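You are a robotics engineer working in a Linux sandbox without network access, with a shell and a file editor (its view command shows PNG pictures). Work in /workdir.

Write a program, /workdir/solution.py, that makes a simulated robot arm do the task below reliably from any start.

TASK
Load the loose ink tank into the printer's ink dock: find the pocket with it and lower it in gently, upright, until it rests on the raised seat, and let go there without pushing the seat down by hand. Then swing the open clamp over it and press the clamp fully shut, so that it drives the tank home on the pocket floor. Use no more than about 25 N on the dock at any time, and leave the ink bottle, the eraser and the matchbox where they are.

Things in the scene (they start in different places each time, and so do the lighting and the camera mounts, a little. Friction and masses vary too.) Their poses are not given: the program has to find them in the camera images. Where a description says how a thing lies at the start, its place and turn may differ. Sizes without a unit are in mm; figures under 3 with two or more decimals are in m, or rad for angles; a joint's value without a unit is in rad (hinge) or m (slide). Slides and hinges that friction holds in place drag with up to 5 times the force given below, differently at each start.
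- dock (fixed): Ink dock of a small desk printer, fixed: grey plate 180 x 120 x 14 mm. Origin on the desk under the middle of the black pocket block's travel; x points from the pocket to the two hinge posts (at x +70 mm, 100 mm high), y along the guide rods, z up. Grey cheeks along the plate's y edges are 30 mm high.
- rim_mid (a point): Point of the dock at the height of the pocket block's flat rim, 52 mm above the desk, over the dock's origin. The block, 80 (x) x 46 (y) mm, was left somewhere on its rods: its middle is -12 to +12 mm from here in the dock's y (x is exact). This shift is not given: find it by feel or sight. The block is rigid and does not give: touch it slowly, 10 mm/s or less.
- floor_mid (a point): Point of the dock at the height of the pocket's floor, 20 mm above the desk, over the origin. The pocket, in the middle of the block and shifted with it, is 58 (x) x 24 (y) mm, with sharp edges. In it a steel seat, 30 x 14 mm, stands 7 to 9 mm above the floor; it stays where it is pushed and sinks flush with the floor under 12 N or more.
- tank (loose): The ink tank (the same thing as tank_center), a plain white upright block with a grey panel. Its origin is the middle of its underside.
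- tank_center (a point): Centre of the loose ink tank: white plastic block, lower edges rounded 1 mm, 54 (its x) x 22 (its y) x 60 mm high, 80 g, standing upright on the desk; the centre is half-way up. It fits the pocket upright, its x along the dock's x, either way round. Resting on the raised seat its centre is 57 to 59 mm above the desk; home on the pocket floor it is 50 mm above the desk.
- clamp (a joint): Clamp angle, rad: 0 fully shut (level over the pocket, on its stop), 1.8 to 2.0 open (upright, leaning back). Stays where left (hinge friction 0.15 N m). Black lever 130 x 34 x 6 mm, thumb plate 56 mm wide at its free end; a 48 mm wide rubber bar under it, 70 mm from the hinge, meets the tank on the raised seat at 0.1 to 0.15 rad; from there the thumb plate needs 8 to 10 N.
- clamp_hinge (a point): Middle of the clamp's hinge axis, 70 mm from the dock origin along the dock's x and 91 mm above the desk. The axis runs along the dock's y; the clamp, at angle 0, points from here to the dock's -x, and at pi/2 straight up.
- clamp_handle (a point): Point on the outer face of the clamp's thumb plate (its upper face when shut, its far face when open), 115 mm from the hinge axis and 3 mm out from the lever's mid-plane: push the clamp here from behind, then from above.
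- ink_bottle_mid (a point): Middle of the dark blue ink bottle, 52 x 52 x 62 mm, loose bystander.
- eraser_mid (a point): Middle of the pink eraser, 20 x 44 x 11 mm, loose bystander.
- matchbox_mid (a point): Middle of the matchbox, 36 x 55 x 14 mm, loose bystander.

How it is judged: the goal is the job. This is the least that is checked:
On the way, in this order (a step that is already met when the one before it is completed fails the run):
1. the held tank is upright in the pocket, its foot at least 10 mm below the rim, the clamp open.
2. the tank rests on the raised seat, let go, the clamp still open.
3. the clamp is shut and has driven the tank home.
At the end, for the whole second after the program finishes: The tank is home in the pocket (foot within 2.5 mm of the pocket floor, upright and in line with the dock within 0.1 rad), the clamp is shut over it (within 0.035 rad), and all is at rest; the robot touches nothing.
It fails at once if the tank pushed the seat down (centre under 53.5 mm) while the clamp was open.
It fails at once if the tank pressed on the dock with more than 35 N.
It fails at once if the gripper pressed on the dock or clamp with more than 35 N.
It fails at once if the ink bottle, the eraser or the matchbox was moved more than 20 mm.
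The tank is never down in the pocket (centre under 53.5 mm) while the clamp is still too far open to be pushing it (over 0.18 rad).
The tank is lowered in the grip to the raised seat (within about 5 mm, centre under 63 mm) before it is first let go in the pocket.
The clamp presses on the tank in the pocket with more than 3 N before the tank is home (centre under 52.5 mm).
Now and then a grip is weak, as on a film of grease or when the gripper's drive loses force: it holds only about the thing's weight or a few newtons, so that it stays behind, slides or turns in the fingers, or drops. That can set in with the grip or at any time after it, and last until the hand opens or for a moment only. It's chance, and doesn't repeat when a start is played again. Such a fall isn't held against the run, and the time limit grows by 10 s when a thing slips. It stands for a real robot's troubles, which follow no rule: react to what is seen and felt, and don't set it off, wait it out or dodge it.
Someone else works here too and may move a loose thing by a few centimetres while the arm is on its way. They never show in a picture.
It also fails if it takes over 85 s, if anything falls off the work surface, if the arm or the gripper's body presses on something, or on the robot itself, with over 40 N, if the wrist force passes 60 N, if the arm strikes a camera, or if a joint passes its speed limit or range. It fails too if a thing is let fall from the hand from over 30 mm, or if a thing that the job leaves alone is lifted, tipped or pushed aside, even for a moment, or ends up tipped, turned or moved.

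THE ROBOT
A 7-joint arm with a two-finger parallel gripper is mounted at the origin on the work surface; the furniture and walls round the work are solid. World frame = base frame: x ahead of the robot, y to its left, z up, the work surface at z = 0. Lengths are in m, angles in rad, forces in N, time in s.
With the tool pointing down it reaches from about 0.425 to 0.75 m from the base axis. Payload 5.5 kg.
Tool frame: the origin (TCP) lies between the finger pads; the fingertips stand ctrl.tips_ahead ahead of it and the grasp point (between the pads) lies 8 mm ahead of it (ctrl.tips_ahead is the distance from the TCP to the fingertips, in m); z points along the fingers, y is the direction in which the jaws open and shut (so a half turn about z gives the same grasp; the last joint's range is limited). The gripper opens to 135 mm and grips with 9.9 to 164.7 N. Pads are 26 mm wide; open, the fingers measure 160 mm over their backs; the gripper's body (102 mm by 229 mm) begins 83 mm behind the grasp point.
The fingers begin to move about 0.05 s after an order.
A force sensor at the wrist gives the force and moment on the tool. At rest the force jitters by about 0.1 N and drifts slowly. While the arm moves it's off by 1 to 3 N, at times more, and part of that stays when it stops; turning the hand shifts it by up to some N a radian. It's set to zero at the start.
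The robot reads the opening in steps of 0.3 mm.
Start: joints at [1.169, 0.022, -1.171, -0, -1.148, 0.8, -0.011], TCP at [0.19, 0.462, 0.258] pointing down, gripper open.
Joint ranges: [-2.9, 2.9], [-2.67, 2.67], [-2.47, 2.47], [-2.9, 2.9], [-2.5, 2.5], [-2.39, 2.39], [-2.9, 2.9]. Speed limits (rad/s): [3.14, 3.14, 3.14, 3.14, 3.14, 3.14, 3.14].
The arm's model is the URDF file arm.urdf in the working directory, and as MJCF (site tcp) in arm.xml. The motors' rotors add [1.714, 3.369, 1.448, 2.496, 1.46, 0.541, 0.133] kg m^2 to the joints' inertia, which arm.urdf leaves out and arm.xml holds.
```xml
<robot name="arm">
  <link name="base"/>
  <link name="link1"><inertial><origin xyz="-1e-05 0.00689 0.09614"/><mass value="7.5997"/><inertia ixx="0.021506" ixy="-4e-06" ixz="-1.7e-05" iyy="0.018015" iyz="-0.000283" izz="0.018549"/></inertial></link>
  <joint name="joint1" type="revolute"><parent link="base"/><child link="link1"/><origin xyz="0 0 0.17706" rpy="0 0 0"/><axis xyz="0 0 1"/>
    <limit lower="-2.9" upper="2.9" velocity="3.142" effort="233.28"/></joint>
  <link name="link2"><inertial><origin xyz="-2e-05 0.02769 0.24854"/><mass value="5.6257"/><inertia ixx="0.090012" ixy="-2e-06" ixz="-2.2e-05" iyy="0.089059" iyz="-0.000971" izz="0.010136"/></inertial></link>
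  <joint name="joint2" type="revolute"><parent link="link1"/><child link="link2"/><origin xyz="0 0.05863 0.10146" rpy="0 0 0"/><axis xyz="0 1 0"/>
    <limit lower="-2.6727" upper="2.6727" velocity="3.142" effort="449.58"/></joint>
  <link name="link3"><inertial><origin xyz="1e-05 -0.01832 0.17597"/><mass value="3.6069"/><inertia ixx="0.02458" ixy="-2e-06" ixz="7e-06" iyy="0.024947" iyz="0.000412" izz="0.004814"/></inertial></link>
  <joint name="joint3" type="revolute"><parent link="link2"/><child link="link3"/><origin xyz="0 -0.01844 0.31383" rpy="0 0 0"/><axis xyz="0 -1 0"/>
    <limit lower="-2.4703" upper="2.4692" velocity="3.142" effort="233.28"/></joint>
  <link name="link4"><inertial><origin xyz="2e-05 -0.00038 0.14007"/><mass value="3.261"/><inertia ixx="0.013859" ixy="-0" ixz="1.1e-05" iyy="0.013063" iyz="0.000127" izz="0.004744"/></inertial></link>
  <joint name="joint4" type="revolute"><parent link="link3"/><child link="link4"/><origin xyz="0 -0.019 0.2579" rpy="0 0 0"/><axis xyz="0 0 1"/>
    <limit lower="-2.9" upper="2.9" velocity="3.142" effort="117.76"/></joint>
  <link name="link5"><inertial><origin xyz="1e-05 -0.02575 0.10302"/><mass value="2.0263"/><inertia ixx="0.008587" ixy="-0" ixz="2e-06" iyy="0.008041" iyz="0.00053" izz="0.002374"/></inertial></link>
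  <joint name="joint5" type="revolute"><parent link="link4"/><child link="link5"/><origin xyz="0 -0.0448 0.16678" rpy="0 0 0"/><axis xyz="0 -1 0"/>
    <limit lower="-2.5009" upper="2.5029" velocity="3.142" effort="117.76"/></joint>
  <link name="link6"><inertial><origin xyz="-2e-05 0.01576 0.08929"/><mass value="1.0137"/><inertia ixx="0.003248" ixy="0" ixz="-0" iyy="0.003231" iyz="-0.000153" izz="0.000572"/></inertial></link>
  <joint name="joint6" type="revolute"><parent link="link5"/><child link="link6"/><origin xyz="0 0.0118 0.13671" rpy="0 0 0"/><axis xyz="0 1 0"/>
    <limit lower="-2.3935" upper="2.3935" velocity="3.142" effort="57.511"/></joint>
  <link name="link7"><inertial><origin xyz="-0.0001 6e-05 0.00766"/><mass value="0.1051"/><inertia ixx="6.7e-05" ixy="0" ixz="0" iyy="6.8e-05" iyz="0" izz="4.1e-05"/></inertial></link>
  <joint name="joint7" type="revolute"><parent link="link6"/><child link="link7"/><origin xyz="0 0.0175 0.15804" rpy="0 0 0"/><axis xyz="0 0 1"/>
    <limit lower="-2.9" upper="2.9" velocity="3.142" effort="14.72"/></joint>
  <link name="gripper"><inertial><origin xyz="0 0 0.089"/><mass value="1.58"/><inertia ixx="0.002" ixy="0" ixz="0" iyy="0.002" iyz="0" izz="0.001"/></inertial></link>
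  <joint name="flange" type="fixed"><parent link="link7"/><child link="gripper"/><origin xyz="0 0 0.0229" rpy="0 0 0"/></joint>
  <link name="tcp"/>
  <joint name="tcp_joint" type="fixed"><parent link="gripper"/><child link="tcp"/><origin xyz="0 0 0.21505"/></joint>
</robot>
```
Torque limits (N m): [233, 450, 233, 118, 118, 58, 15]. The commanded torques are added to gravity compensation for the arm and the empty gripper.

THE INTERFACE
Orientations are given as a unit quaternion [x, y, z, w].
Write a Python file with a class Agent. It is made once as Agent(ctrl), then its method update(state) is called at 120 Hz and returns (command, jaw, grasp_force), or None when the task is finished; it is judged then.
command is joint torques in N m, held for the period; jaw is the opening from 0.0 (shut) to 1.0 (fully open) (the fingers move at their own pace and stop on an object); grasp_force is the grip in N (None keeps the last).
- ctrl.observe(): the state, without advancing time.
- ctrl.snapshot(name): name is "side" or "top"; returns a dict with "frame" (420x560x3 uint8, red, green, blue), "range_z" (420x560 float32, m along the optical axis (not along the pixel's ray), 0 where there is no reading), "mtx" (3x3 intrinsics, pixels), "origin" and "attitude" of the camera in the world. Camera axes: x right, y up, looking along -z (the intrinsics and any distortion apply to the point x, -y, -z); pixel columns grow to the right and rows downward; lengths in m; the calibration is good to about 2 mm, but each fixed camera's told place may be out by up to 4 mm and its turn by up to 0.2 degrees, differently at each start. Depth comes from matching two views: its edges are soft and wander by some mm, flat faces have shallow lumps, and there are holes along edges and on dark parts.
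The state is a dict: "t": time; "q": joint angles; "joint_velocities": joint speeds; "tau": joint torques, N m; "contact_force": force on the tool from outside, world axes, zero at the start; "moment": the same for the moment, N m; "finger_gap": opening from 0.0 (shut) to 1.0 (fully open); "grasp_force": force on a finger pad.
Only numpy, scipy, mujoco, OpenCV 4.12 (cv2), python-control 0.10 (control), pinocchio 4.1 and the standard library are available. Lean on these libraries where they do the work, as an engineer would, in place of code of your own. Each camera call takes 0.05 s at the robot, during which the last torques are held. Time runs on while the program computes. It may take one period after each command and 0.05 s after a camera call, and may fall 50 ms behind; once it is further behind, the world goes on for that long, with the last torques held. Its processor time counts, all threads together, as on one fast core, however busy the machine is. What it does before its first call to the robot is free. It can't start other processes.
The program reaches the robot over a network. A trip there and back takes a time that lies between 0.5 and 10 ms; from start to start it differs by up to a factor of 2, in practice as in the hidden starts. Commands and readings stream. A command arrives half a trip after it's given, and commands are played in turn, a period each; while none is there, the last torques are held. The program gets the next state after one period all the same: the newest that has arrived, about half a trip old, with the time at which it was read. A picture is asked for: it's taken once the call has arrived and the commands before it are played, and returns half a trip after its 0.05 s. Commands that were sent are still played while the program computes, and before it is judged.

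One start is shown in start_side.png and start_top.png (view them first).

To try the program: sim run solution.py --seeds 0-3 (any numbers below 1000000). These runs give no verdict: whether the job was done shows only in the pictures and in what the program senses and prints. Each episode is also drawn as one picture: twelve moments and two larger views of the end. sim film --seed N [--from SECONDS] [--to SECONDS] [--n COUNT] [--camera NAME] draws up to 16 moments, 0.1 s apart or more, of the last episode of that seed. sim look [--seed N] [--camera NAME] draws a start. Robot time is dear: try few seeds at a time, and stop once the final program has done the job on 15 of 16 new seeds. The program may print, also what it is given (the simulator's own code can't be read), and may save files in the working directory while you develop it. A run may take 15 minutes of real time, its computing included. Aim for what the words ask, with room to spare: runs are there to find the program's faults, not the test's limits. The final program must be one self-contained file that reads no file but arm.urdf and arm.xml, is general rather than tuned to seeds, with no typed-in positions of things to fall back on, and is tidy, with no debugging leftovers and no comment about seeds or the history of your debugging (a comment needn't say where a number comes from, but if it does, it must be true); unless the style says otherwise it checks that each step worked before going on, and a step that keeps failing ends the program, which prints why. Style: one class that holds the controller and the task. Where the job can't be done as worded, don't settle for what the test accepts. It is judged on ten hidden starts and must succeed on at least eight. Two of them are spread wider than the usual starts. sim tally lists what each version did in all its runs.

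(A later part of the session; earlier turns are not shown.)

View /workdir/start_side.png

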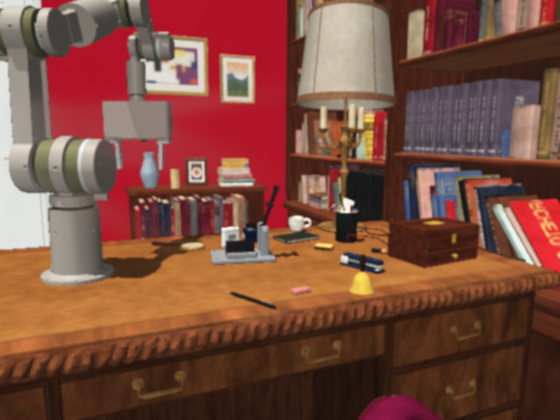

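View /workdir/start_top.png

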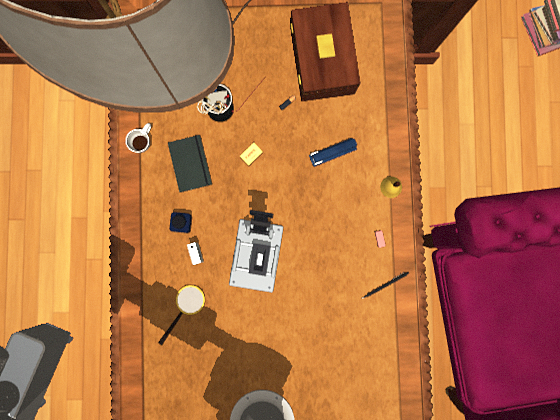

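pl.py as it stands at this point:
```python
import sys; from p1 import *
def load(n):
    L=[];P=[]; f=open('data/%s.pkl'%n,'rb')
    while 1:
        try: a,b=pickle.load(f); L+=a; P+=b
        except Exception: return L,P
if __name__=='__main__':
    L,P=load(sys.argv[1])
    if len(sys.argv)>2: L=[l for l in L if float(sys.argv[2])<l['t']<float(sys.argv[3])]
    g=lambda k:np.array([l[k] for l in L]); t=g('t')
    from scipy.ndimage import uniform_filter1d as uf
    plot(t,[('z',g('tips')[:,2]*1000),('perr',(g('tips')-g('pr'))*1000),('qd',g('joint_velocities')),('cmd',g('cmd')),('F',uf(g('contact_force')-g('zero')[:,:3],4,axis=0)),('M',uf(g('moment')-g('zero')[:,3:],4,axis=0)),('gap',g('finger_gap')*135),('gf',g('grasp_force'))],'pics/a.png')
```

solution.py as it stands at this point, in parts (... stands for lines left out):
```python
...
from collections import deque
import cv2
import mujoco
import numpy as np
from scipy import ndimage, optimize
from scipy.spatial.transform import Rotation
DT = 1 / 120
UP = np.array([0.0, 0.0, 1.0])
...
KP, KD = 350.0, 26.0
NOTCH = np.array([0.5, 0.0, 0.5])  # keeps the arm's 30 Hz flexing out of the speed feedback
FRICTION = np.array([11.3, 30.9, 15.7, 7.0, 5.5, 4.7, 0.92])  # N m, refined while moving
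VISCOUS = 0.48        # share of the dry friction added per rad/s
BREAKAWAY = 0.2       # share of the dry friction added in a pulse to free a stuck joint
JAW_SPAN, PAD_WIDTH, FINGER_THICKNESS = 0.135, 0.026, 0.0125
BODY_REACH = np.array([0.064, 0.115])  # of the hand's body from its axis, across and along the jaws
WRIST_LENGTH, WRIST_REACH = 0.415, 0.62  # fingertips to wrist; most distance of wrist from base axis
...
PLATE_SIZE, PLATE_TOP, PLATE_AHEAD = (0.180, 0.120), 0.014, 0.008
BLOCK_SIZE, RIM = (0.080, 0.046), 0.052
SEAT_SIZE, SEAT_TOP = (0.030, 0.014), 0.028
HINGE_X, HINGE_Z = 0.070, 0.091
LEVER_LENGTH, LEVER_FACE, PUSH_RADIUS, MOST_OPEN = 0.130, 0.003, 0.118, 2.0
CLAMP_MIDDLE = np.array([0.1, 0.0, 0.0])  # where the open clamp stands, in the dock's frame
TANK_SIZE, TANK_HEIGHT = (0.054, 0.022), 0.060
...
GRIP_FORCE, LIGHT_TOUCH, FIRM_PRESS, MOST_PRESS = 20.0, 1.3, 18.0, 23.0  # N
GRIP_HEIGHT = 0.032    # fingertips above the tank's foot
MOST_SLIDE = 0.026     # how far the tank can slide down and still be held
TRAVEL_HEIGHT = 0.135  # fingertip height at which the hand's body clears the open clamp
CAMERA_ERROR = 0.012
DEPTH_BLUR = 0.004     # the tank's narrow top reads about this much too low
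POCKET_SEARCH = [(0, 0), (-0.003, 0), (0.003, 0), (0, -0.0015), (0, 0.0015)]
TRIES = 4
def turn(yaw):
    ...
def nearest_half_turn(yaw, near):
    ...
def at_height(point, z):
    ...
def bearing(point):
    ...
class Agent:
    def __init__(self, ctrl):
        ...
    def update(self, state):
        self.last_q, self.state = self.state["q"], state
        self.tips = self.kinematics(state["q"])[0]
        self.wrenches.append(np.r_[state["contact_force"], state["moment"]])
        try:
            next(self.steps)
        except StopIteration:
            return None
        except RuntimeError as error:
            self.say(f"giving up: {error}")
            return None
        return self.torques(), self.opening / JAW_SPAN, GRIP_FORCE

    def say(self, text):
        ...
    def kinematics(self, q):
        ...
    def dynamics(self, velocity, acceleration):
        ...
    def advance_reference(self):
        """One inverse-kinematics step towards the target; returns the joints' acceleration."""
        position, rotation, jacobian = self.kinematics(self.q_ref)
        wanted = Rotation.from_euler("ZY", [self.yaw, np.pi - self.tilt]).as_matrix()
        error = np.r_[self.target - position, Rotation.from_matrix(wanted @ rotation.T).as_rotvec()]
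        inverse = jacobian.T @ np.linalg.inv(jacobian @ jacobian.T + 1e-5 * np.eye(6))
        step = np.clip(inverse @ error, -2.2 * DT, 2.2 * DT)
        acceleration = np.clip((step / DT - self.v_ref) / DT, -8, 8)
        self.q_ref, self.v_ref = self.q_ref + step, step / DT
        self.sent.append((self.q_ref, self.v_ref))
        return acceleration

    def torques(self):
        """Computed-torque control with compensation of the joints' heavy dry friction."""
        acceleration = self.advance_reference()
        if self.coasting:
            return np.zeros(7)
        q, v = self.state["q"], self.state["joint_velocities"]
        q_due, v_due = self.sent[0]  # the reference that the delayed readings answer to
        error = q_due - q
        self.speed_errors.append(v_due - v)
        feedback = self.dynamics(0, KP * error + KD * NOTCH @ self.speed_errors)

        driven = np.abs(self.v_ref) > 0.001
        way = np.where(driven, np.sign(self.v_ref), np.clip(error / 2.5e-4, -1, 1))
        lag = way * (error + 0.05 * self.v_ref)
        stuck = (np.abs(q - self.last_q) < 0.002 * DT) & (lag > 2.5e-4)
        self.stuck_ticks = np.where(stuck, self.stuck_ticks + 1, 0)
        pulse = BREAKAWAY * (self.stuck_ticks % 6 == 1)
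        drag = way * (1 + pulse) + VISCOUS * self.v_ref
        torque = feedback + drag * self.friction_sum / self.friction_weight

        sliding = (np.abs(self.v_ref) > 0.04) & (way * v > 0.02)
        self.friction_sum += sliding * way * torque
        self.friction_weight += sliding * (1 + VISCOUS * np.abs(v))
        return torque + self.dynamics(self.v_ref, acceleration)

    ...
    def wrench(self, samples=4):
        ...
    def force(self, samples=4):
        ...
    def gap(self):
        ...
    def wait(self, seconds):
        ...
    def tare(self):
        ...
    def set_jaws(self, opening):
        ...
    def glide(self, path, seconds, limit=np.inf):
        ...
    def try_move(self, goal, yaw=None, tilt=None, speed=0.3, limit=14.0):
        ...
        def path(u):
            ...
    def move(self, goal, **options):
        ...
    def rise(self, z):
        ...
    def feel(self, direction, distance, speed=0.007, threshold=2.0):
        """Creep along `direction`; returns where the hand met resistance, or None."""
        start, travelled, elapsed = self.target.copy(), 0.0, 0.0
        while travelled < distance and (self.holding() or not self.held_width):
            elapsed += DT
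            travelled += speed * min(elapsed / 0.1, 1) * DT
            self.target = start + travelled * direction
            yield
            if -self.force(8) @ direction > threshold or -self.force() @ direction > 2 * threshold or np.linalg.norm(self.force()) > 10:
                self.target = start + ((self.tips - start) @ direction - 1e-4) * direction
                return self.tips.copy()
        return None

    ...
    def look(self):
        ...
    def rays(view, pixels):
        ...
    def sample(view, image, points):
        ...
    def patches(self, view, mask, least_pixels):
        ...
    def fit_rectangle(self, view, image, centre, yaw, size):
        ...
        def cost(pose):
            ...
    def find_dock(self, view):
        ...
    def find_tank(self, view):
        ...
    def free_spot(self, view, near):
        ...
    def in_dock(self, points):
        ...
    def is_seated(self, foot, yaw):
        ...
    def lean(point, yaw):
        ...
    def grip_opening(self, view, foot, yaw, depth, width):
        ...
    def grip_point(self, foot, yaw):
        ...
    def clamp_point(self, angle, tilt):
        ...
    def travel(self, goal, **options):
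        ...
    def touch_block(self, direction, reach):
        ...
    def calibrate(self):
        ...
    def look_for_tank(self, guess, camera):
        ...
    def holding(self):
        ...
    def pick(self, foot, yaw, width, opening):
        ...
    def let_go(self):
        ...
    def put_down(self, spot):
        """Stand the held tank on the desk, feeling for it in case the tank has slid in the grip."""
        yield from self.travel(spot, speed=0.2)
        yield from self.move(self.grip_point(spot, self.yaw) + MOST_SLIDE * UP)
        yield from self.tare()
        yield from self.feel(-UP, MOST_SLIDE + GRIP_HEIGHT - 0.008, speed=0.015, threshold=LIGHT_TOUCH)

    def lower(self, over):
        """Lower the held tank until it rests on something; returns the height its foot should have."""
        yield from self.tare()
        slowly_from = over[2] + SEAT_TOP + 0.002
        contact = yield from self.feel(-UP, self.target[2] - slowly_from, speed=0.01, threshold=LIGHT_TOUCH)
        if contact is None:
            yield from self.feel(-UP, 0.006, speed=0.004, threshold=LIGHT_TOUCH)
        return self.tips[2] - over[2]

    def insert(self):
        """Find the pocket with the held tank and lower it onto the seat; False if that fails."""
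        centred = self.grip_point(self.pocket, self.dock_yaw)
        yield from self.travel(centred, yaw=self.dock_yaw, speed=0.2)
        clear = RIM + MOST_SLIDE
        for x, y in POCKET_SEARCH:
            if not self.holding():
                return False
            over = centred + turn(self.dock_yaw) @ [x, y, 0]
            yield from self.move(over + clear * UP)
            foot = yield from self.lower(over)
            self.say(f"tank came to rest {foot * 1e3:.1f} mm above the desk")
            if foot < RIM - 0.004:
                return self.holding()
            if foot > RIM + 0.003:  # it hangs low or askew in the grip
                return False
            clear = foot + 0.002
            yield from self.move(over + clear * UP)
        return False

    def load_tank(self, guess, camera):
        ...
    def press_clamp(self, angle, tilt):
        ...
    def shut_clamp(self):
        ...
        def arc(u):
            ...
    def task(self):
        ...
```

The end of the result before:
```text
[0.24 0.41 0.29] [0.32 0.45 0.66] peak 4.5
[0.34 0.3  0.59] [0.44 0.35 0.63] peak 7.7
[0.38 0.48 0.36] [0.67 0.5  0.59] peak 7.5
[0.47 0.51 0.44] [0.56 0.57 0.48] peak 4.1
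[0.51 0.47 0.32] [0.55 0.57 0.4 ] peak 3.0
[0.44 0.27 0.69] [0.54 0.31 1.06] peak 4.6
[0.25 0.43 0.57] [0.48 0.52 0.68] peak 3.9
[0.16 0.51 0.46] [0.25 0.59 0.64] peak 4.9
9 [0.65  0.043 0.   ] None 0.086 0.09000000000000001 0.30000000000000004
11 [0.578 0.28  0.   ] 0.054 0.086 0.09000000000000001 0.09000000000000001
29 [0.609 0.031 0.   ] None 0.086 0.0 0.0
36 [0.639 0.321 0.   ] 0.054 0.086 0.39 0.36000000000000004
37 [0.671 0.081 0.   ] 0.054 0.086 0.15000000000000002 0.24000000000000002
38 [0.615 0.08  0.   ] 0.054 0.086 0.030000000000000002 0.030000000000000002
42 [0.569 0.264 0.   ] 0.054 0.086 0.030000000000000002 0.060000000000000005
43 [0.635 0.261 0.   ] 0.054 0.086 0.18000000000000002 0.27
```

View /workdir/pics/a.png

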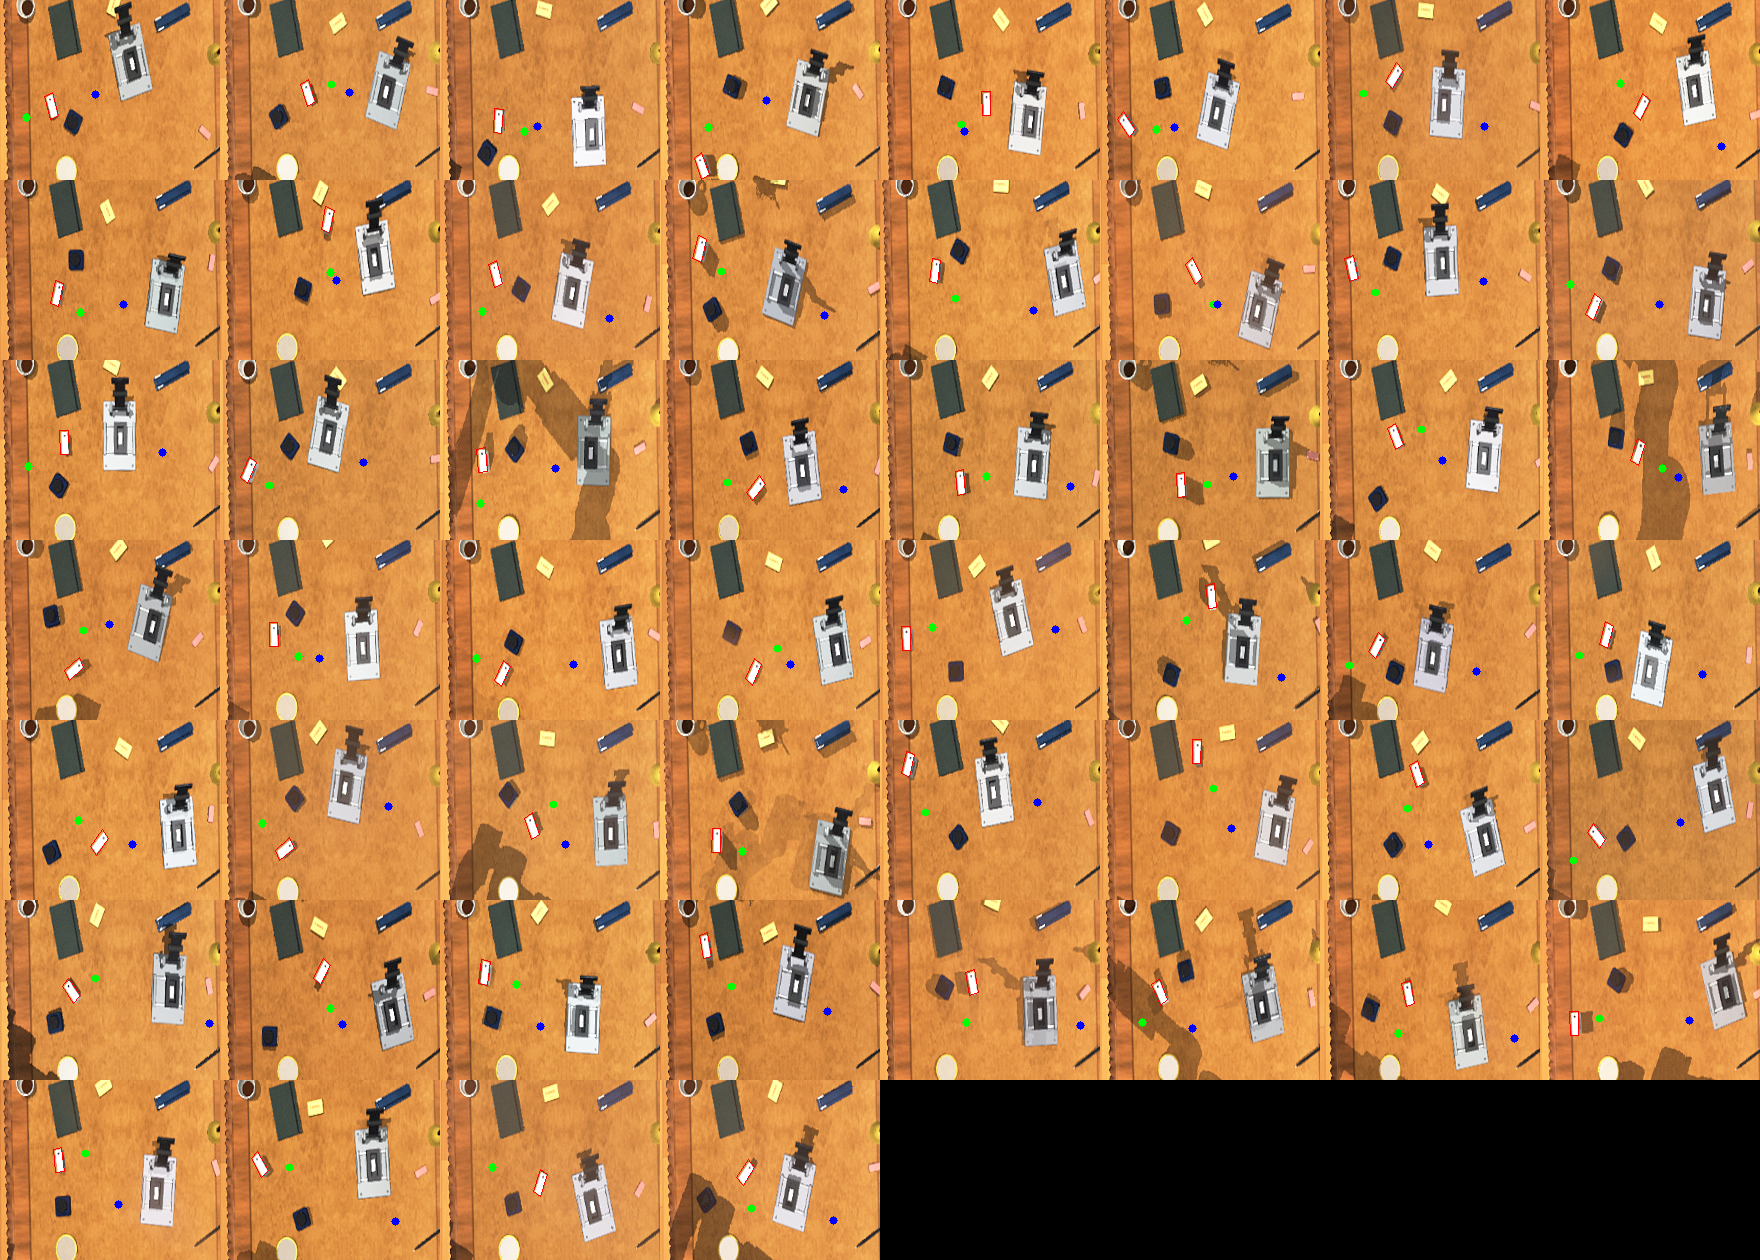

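```bash
cd /workdir; python - <<'E'
s=open('solution.py').read()
a=s.index("    def lower(self, over):"); b=s.index("    def insert(self):")
s=s[:a]+'''    def lower(self, over):
        """Lower the held tank until it rests on something; returns the height its foot should have."""
        yield from self.tare()
        stages = [(RIM - 0.004, 0.01, LIGHT_TOUCH), (SEAT_TOP + 0.002, 0.01, 2.5), (SEAT_TOP - 0.003, 0.004, 2.5)]
        for foot, speed, threshold in stages:
            if (yield from self.feel(-UP, self.target[2] - over[2] - foot, speed, threshold)) is not None:
                break
        return self.tips[2] - over[2]

'''+s[b:]
s=s.replace('''        start, travelled, elapsed = self.target.copy(), 0.0, 0.0
''','''        start, travelled = self.target.copy(), 0.0
''').replace('''            elapsed += DT
            travelled += speed * min(elapsed / 0.1, 1) * DT
''','''            travelled += speed * DT
''')
a=s.index("            if -self.force(8) @"); b=s.index("        return None\n\n    # ---")
s=s[:a]+'''            resistance = max(-self.force(8) @ direction, -self.force() @ direction / 1.5)
            if resistance > threshold or np.linalg.norm(self.force()) > 10:
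                contact = self.tips.copy()
                eased = start + (contact - start) @ direction * direction
                for self.target in np.linspace(self.target, eased, 8):
                    yield
                return contact
'''+s[b:]
s=s.replace("        return torque + self.dynamics(self.v_ref, acceleration)","        return torque + self.dynamics(self.v_ref, acceleration)")
s=s.replace('''        acceleration = np.clip((step / DT - self.v_ref) / DT, -8, 8)''','''        acceleration = np.clip((step / DT - self.v_ref) / DT, -8, 8)''')
s=s.replace("                for self.target in np.linspace(self.target, eased, 8):\n                    yield\n","                for point in np.linspace(self.target, eased, 8):\n                    self.target = point\n                    yield\n")
s=s.replace("            if foot < RIM - 0.004:","            if foot < RIM - 0.005:")
open('solution.py','w').write(s)
E
sim look --seed 9 --camera top
```

```text
picture: /workdir/pics/look_1.png
```

```bash
cd /workdir; for s in 8 9 10 11 116 117 118 119 124 125 126 127 128 129 130 131; do f=$(sim look --seed $s --camera top | cut -d' ' -f2); cp $f pics/L$s.png; done; python - <<'E'
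import cv2,glob,pickle,numpy as np
F=sorted(glob.glob('data/[gh]*.pkl')); I=np.array([pickle.load(open(f,'rb'))['top'][0]['frame'][...,::-1] for f in F]).astype('f4')
for f in glob.glob('pics/L*.png'):
    d=abs(I-cv2.resize(cv2.imread(f),(560,420))).mean((1,2,3))
    if d.argmin() in (9,11,29,36,37,43): print(f,d.argmin(),d.min().round(1))
E
```

```text
pics/L9.png 9 0.0
pics/L125.png 37 0.0
pics/L11.png 11 0.0
pics/L131.png 43 0.0
pics/L117.png 29 0.0
pics/L124.png 36 0.0
```

```bash
cd /workdir; python mkdev.py; sim run dev.py --seeds 9,117,124,131
```

```text
seed 9: ran (51.88 s)
  peaks (forces smoothed over 0.04 s; joint_speed as a share of its limit): {'wrist_N': 18.12, 'joint_speed': 0.56}; upsets: ['tank was moved 22 mm at 1.5 s']
  printed:
    log r7710442475
      9.7 s  block felt -5.1, -0.5 mm from where it was seen
     11.8 s  tank seen at [0.6257 0.0312 0.    ], turned 2.85
     11.8 s  no room to grip the tank's broad faces; moving it into the open
     23.5 s  tank seen at [0.4996 0.0254 0.    ], turned 2.86
     34.6 s  tank came to rest 28.8 mm above the desk
     36.6 s  tank seen at [ 0.5478 -0.1229  0.028 ], turned 0.16
     49.9 s  clamp pressed with 18 N; it rests at -0.003 rad
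     50.6 s  the tank is home and the clamp is shut
    fric [1.04 1.01 1.02 1.17 1.07 0.96 1.03]
seed 117: ran (52.03 s)
  peaks (forces smoothed over 0.04 s; joint_speed as a share of its limit): {'wrist_N': 17.15, 'joint_speed': 0.55}; upsets: ['tank was moved 29 mm at 1.2 s']
  printed:
    log r7700819964
     10.5 s  block felt +3.6, -2.1 mm from where it was seen
     12.6 s  tank seen at [0.6261 0.054  0.    ], turned 0.11
     12.6 s  no room to grip the tank's broad faces; moving it into the open
     23.5 s  tank seen at [0.4545 0.0761 0.    ], turned 0.14
     34.9 s  tank came to rest 27.6 mm above the desk
     37.0 s  tank seen at [ 0.4729 -0.0804  0.028 ], turned 3.05
     50.1 s  clamp pressed with 18 N; it rests at -0.001 rad
     50.7 s  the tank is home and the clamp is shut
    fric [1.03 1.01 1.01 1.15 1.06 0.96 1.03]
seed 124: ran (40.71 s, 0.07 s of it while the program computed)
  peaks (forces smoothed over 0.04 s; joint_speed as a share of its limit): {'wrist_N': 18.08, 'joint_speed': 0.48}
  printed:
    log r7749402459
      9.5 s  block felt -5.4, -0.1 mm from where it was seen
     11.7 s  tank seen at [0.6339 0.3206 0.    ], turned 2.81
     23.6 s  tank came to rest 28.8 mm above the desk
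     25.6 s  tank seen at [0.5656 0.0244 0.028 ], turned 0.15
     38.8 s  clamp pressed with 18 N; it rests at -0.003 rad
     39.4 s  the tank is home and the clamp is shut
    fric [1.03 1.03 1.01 1.24 1.05 0.98 1.03]
seed 131: ran (41.91 s)
  peaks (forces smoothed over 0.04 s; joint_speed as a share of its limit): {'wrist_N': 17.85, 'joint_speed': 0.43}
  printed:
    log r7693269355
     10.6 s  block felt +0.7, +0.5 mm from where it was seen
     12.9 s  tank seen at [0.636  0.2618 0.    ], turned 0.23
     24.8 s  tank came to rest 28.9 mm above the desk
     26.8 s  tank seen at [ 0.5375 -0.0547  0.028 ], turned 2.93
     39.9 s  clamp pressed with 18 N; it rests at -0.003 rad
     40.6 s  the tank is home and the clamp is shut
    fric [1.03 1.01 1.03 1.17 1.09 0.95 1.01]
seed 9 drawn, picture: /workdir/pics/film_67_9.png
seed 117 drawn, picture: /workdir/pics/film_67_117.png
seed 124 drawn, picture: /workdir/pics/film_67_124.png
seed 131 drawn, picture: /workdir/pics/film_67_131.png
4 run
```

View /workdir/pics/film_67_124.png

```bash
cd /workdir; python pl.py r7710442475; sim run dev.py --seeds 200-211 | grep -v -e fric -e drawn -e 'block felt'
```

View /workdir/pics/a.png

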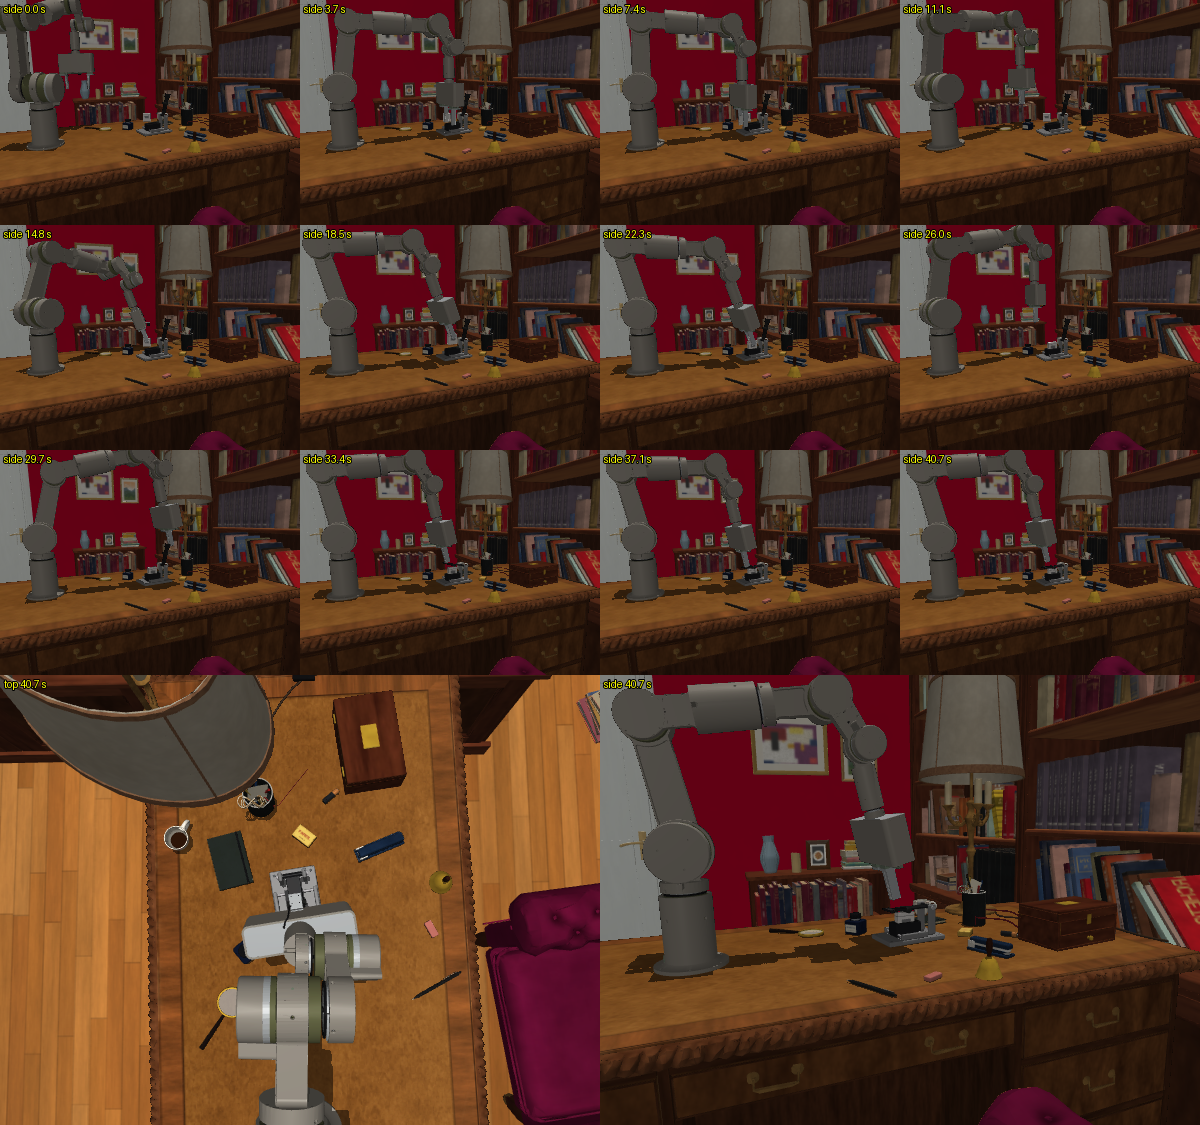

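```text
seed 200: ran (43.01 s)
  peaks (forces smoothed over 0.04 s; joint_speed as a share of its limit): {'wrist_N': 17.7, 'joint_speed': 0.49}
  printed:
    log r1707335994
     13.7 s  tank seen at [0.4298 0.2051 0.    ], turned 2.90
     25.9 s  tank came to rest 28.0 mm above the desk
     27.9 s  tank seen at [ 0.4206 -0.1306  0.028 ], turned 2.95
     41.0 s  clamp pressed with 18 N; it rests at -0.000 rad
     41.7 s  the tank is home and the clamp is shut
seed 201: ran (53.53 s)
  peaks (forces smoothed over 0.04 s; joint_speed as a share of its limit): {'wrist_N': 17.1, 'joint_speed': 0.54}
  printed:
    log r1678701820
     11.9 s  tank seen at [0.537  0.0446 0.    ], turned -0.02
     11.9 s  no room to grip the tank's broad faces; moving it into the open
     25.1 s  tank seen at [ 0.4086 -0.2106  0.    ], turned -0.04
     36.4 s  tank came to rest 28.0 mm above the desk
     38.4 s  tank seen at [ 0.4432 -0.0693  0.028 ], turned 0.04
     51.6 s  clamp pressed with 18 N; it rests at -0.000 rad
     52.2 s  the tank is home and the clamp is shut
seed 202: ran (41.87 s)
  peaks (forces smoothed over 0.04 s; joint_speed as a share of its limit): {'wrist_N': 18.22, 'joint_speed': 0.44}
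  printed:
    log r1715905249
     13.1 s  tank seen at [0.5421 0.1542 0.    ], turned -0.02
     24.6 s  tank came to rest 31.8 mm above the desk
     26.7 s  tank seen at [ 0.519  -0.1972  0.028 ], turned 0.10
     39.9 s  clamp pressed with 18 N; it rests at -0.003 rad
     40.6 s  the tank is home and the clamp is shut
seed 203: ran (40.75 s, 0.05 s of it while the program computed)
  peaks (forces smoothed over 0.04 s; joint_speed as a share of its limit): {'wrist_N': 17.21, 'joint_speed': 0.43}; upsets: ['tank was moved 23 mm at 1.2 s']
  printed:
    log r1740519720
     12.1 s  tank seen at [0.5087 0.2318 0.    ], turned 2.66
     23.7 s  tank came to rest 28.8 mm above the desk
     25.7 s  tank seen at [ 0.5457 -0.025   0.028 ], turned 2.99
     38.8 s  clamp pressed with 18 N; it rests at -0.003 rad
     39.5 s  the tank is home and the clamp is shut
seed 204: ran (40.51 s)
  peaks (forces smoothed over 0.04 s; joint_speed as a share of its limit): {'wrist_N': 18.33, 'joint_speed': 0.41}
  printed:
    log r4858519520
     11.8 s  tank seen at [0.5369 0.205  0.    ], turned 3.02
     23.3 s  tank came to rest 27.5 mm above the desk
     25.4 s  tank seen at [0.5224 0.035  0.028 ], turned 2.98
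     38.5 s  clamp pressed with 18 N; it rests at -0.003 rad
     39.2 s  the tank is home and the clamp is shut
seed 205: ran (53.32 s, 0.05 s of it while the program computed)
  peaks (forces smoothed over 0.04 s; joint_speed as a share of its limit): {'wrist_N': 17.32, 'joint_speed': 0.54}; upsets: ['tank was moved 21 mm at 1.2 s']
  printed:
    log r5355592752
     12.5 s  tank seen at [0.5326 0.0346 0.    ], turned 0.26
     12.5 s  no room to grip the tank's broad faces; moving it into the open
     24.7 s  tank seen at [ 0.4644 -0.275   0.    ], turned 0.26
     36.3 s  tank came to rest 27.3 mm above the desk
     38.4 s  tank seen at [ 0.4138 -0.0734  0.028 ], turned 2.96
     51.4 s  clamp pressed with 18 N; it rests at 0.000 rad
     52.0 s  the tank is home and the clamp is shut
seed 206: ran (41.35 s)
  peaks (forces smoothed over 0.04 s; joint_speed as a share of its limit): {'wrist_N': 17.41, 'joint_speed': 0.42}; upsets: ['tank was moved 22 mm at 1.2 s']
  printed:
    log r6001533357
     12.8 s  tank seen at [0.5676 0.152  0.    ], turned 0.16
     24.4 s  tank came to rest 27.2 mm above the desk
     26.4 s  tank seen at [ 0.5711 -0.0114  0.028 ], turned 3.04
     39.4 s  clamp pressed with 18 N; it rests at -0.004 rad
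     40.0 s  the tank is home and the clamp is shut
seed 207: ran (43.33 s)
  peaks (forces smoothed over 0.04 s; joint_speed as a share of its limit): {'wrist_N': 17.69, 'joint_speed': 0.44}; upsets: ['tank was moved 16 mm at 0.9 s']
  printed:
    log r2835180953
     13.8 s  tank seen at [0.5191 0.2168 0.    ], turned 0.13
     26.1 s  tank came to rest 28.0 mm above the desk
     28.1 s  tank seen at [ 0.5345 -0.1319  0.028 ], turned 3.19
     41.4 s  clamp pressed with 18 N; it rests at -0.002 rad
     42.0 s  the tank is home and the clamp is shut
seed 208: ran (40.73 s)
  peaks (forces smoothed over 0.04 s; joint_speed as a share of its limit): {'wrist_N': 18.08, 'joint_speed': 0.41}
  printed:
    log r3746923833
     12.1 s  tank seen at [0.4701 0.2108 0.    ], turned 0.45
     23.6 s  tank came to rest 28.7 mm above the desk
     25.6 s  tank seen at [0.5733 0.0221 0.028 ], turned 0.03
     38.8 s  clamp pressed with 18 N; it rests at -0.003 rad
     39.4 s  the tank is home and the clamp is shut
seed 209: ran (41.93 s)
  peaks (forces smoothed over 0.04 s; joint_speed as a share of its limit): {'wrist_N': 18.12, 'joint_speed': 0.46}
  printed:
    log r5898052336
     13.3 s  tank seen at [0.531  0.1925 0.    ], turned 0.70
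     24.8 s  tank came to rest 28.5 mm above the desk
     26.9 s  tank seen at [ 0.4649 -0.0433  0.028 ], turned 2.84
     40.0 s  clamp pressed with 19 N; it rests at 0.000 rad
     40.6 s  the tank is home and the clamp is shut
seed 210: ran (44.15 s)
  peaks (forces smoothed over 0.04 s; joint_speed as a share of its limit): {'wrist_N': 17.08, 'joint_speed': 0.49}; upsets: ['tank was moved 23 mm at 13.4 s']
  printed:
    log r4071243473
     14.4 s  tank seen at [0.5081 0.2999 0.    ], turned 2.66
     26.9 s  tank came to rest 28.3 mm above the desk
     29.0 s  tank seen at [ 0.434  -0.1249  0.028 ], turned 0.07
     42.2 s  clamp pressed with 18 N; it rests at 0.000 rad
     42.8 s  the tank is home and the clamp is shut
seed 211: ran (41.44 s)
  peaks (forces smoothed over 0.04 s; joint_speed as a share of its limit): {'wrist_N': 18.1, 'joint_speed': 0.44}; upsets: ['tank was moved 22 mm at 1.2 s']
  printed:
    log r6428541684
     12.9 s  tank seen at [0.5519 0.0868 0.    ], turned 0.20
     24.2 s  tank came to rest 29.1 mm above the desk
     26.3 s  tank seen at [ 0.5211 -0.136   0.028 ], turned 3.22
     39.5 s  clamp pressed with 18 N; it rests at -0.003 rad
     40.1 s  the tank is home and the clamp is shut
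12 run
```

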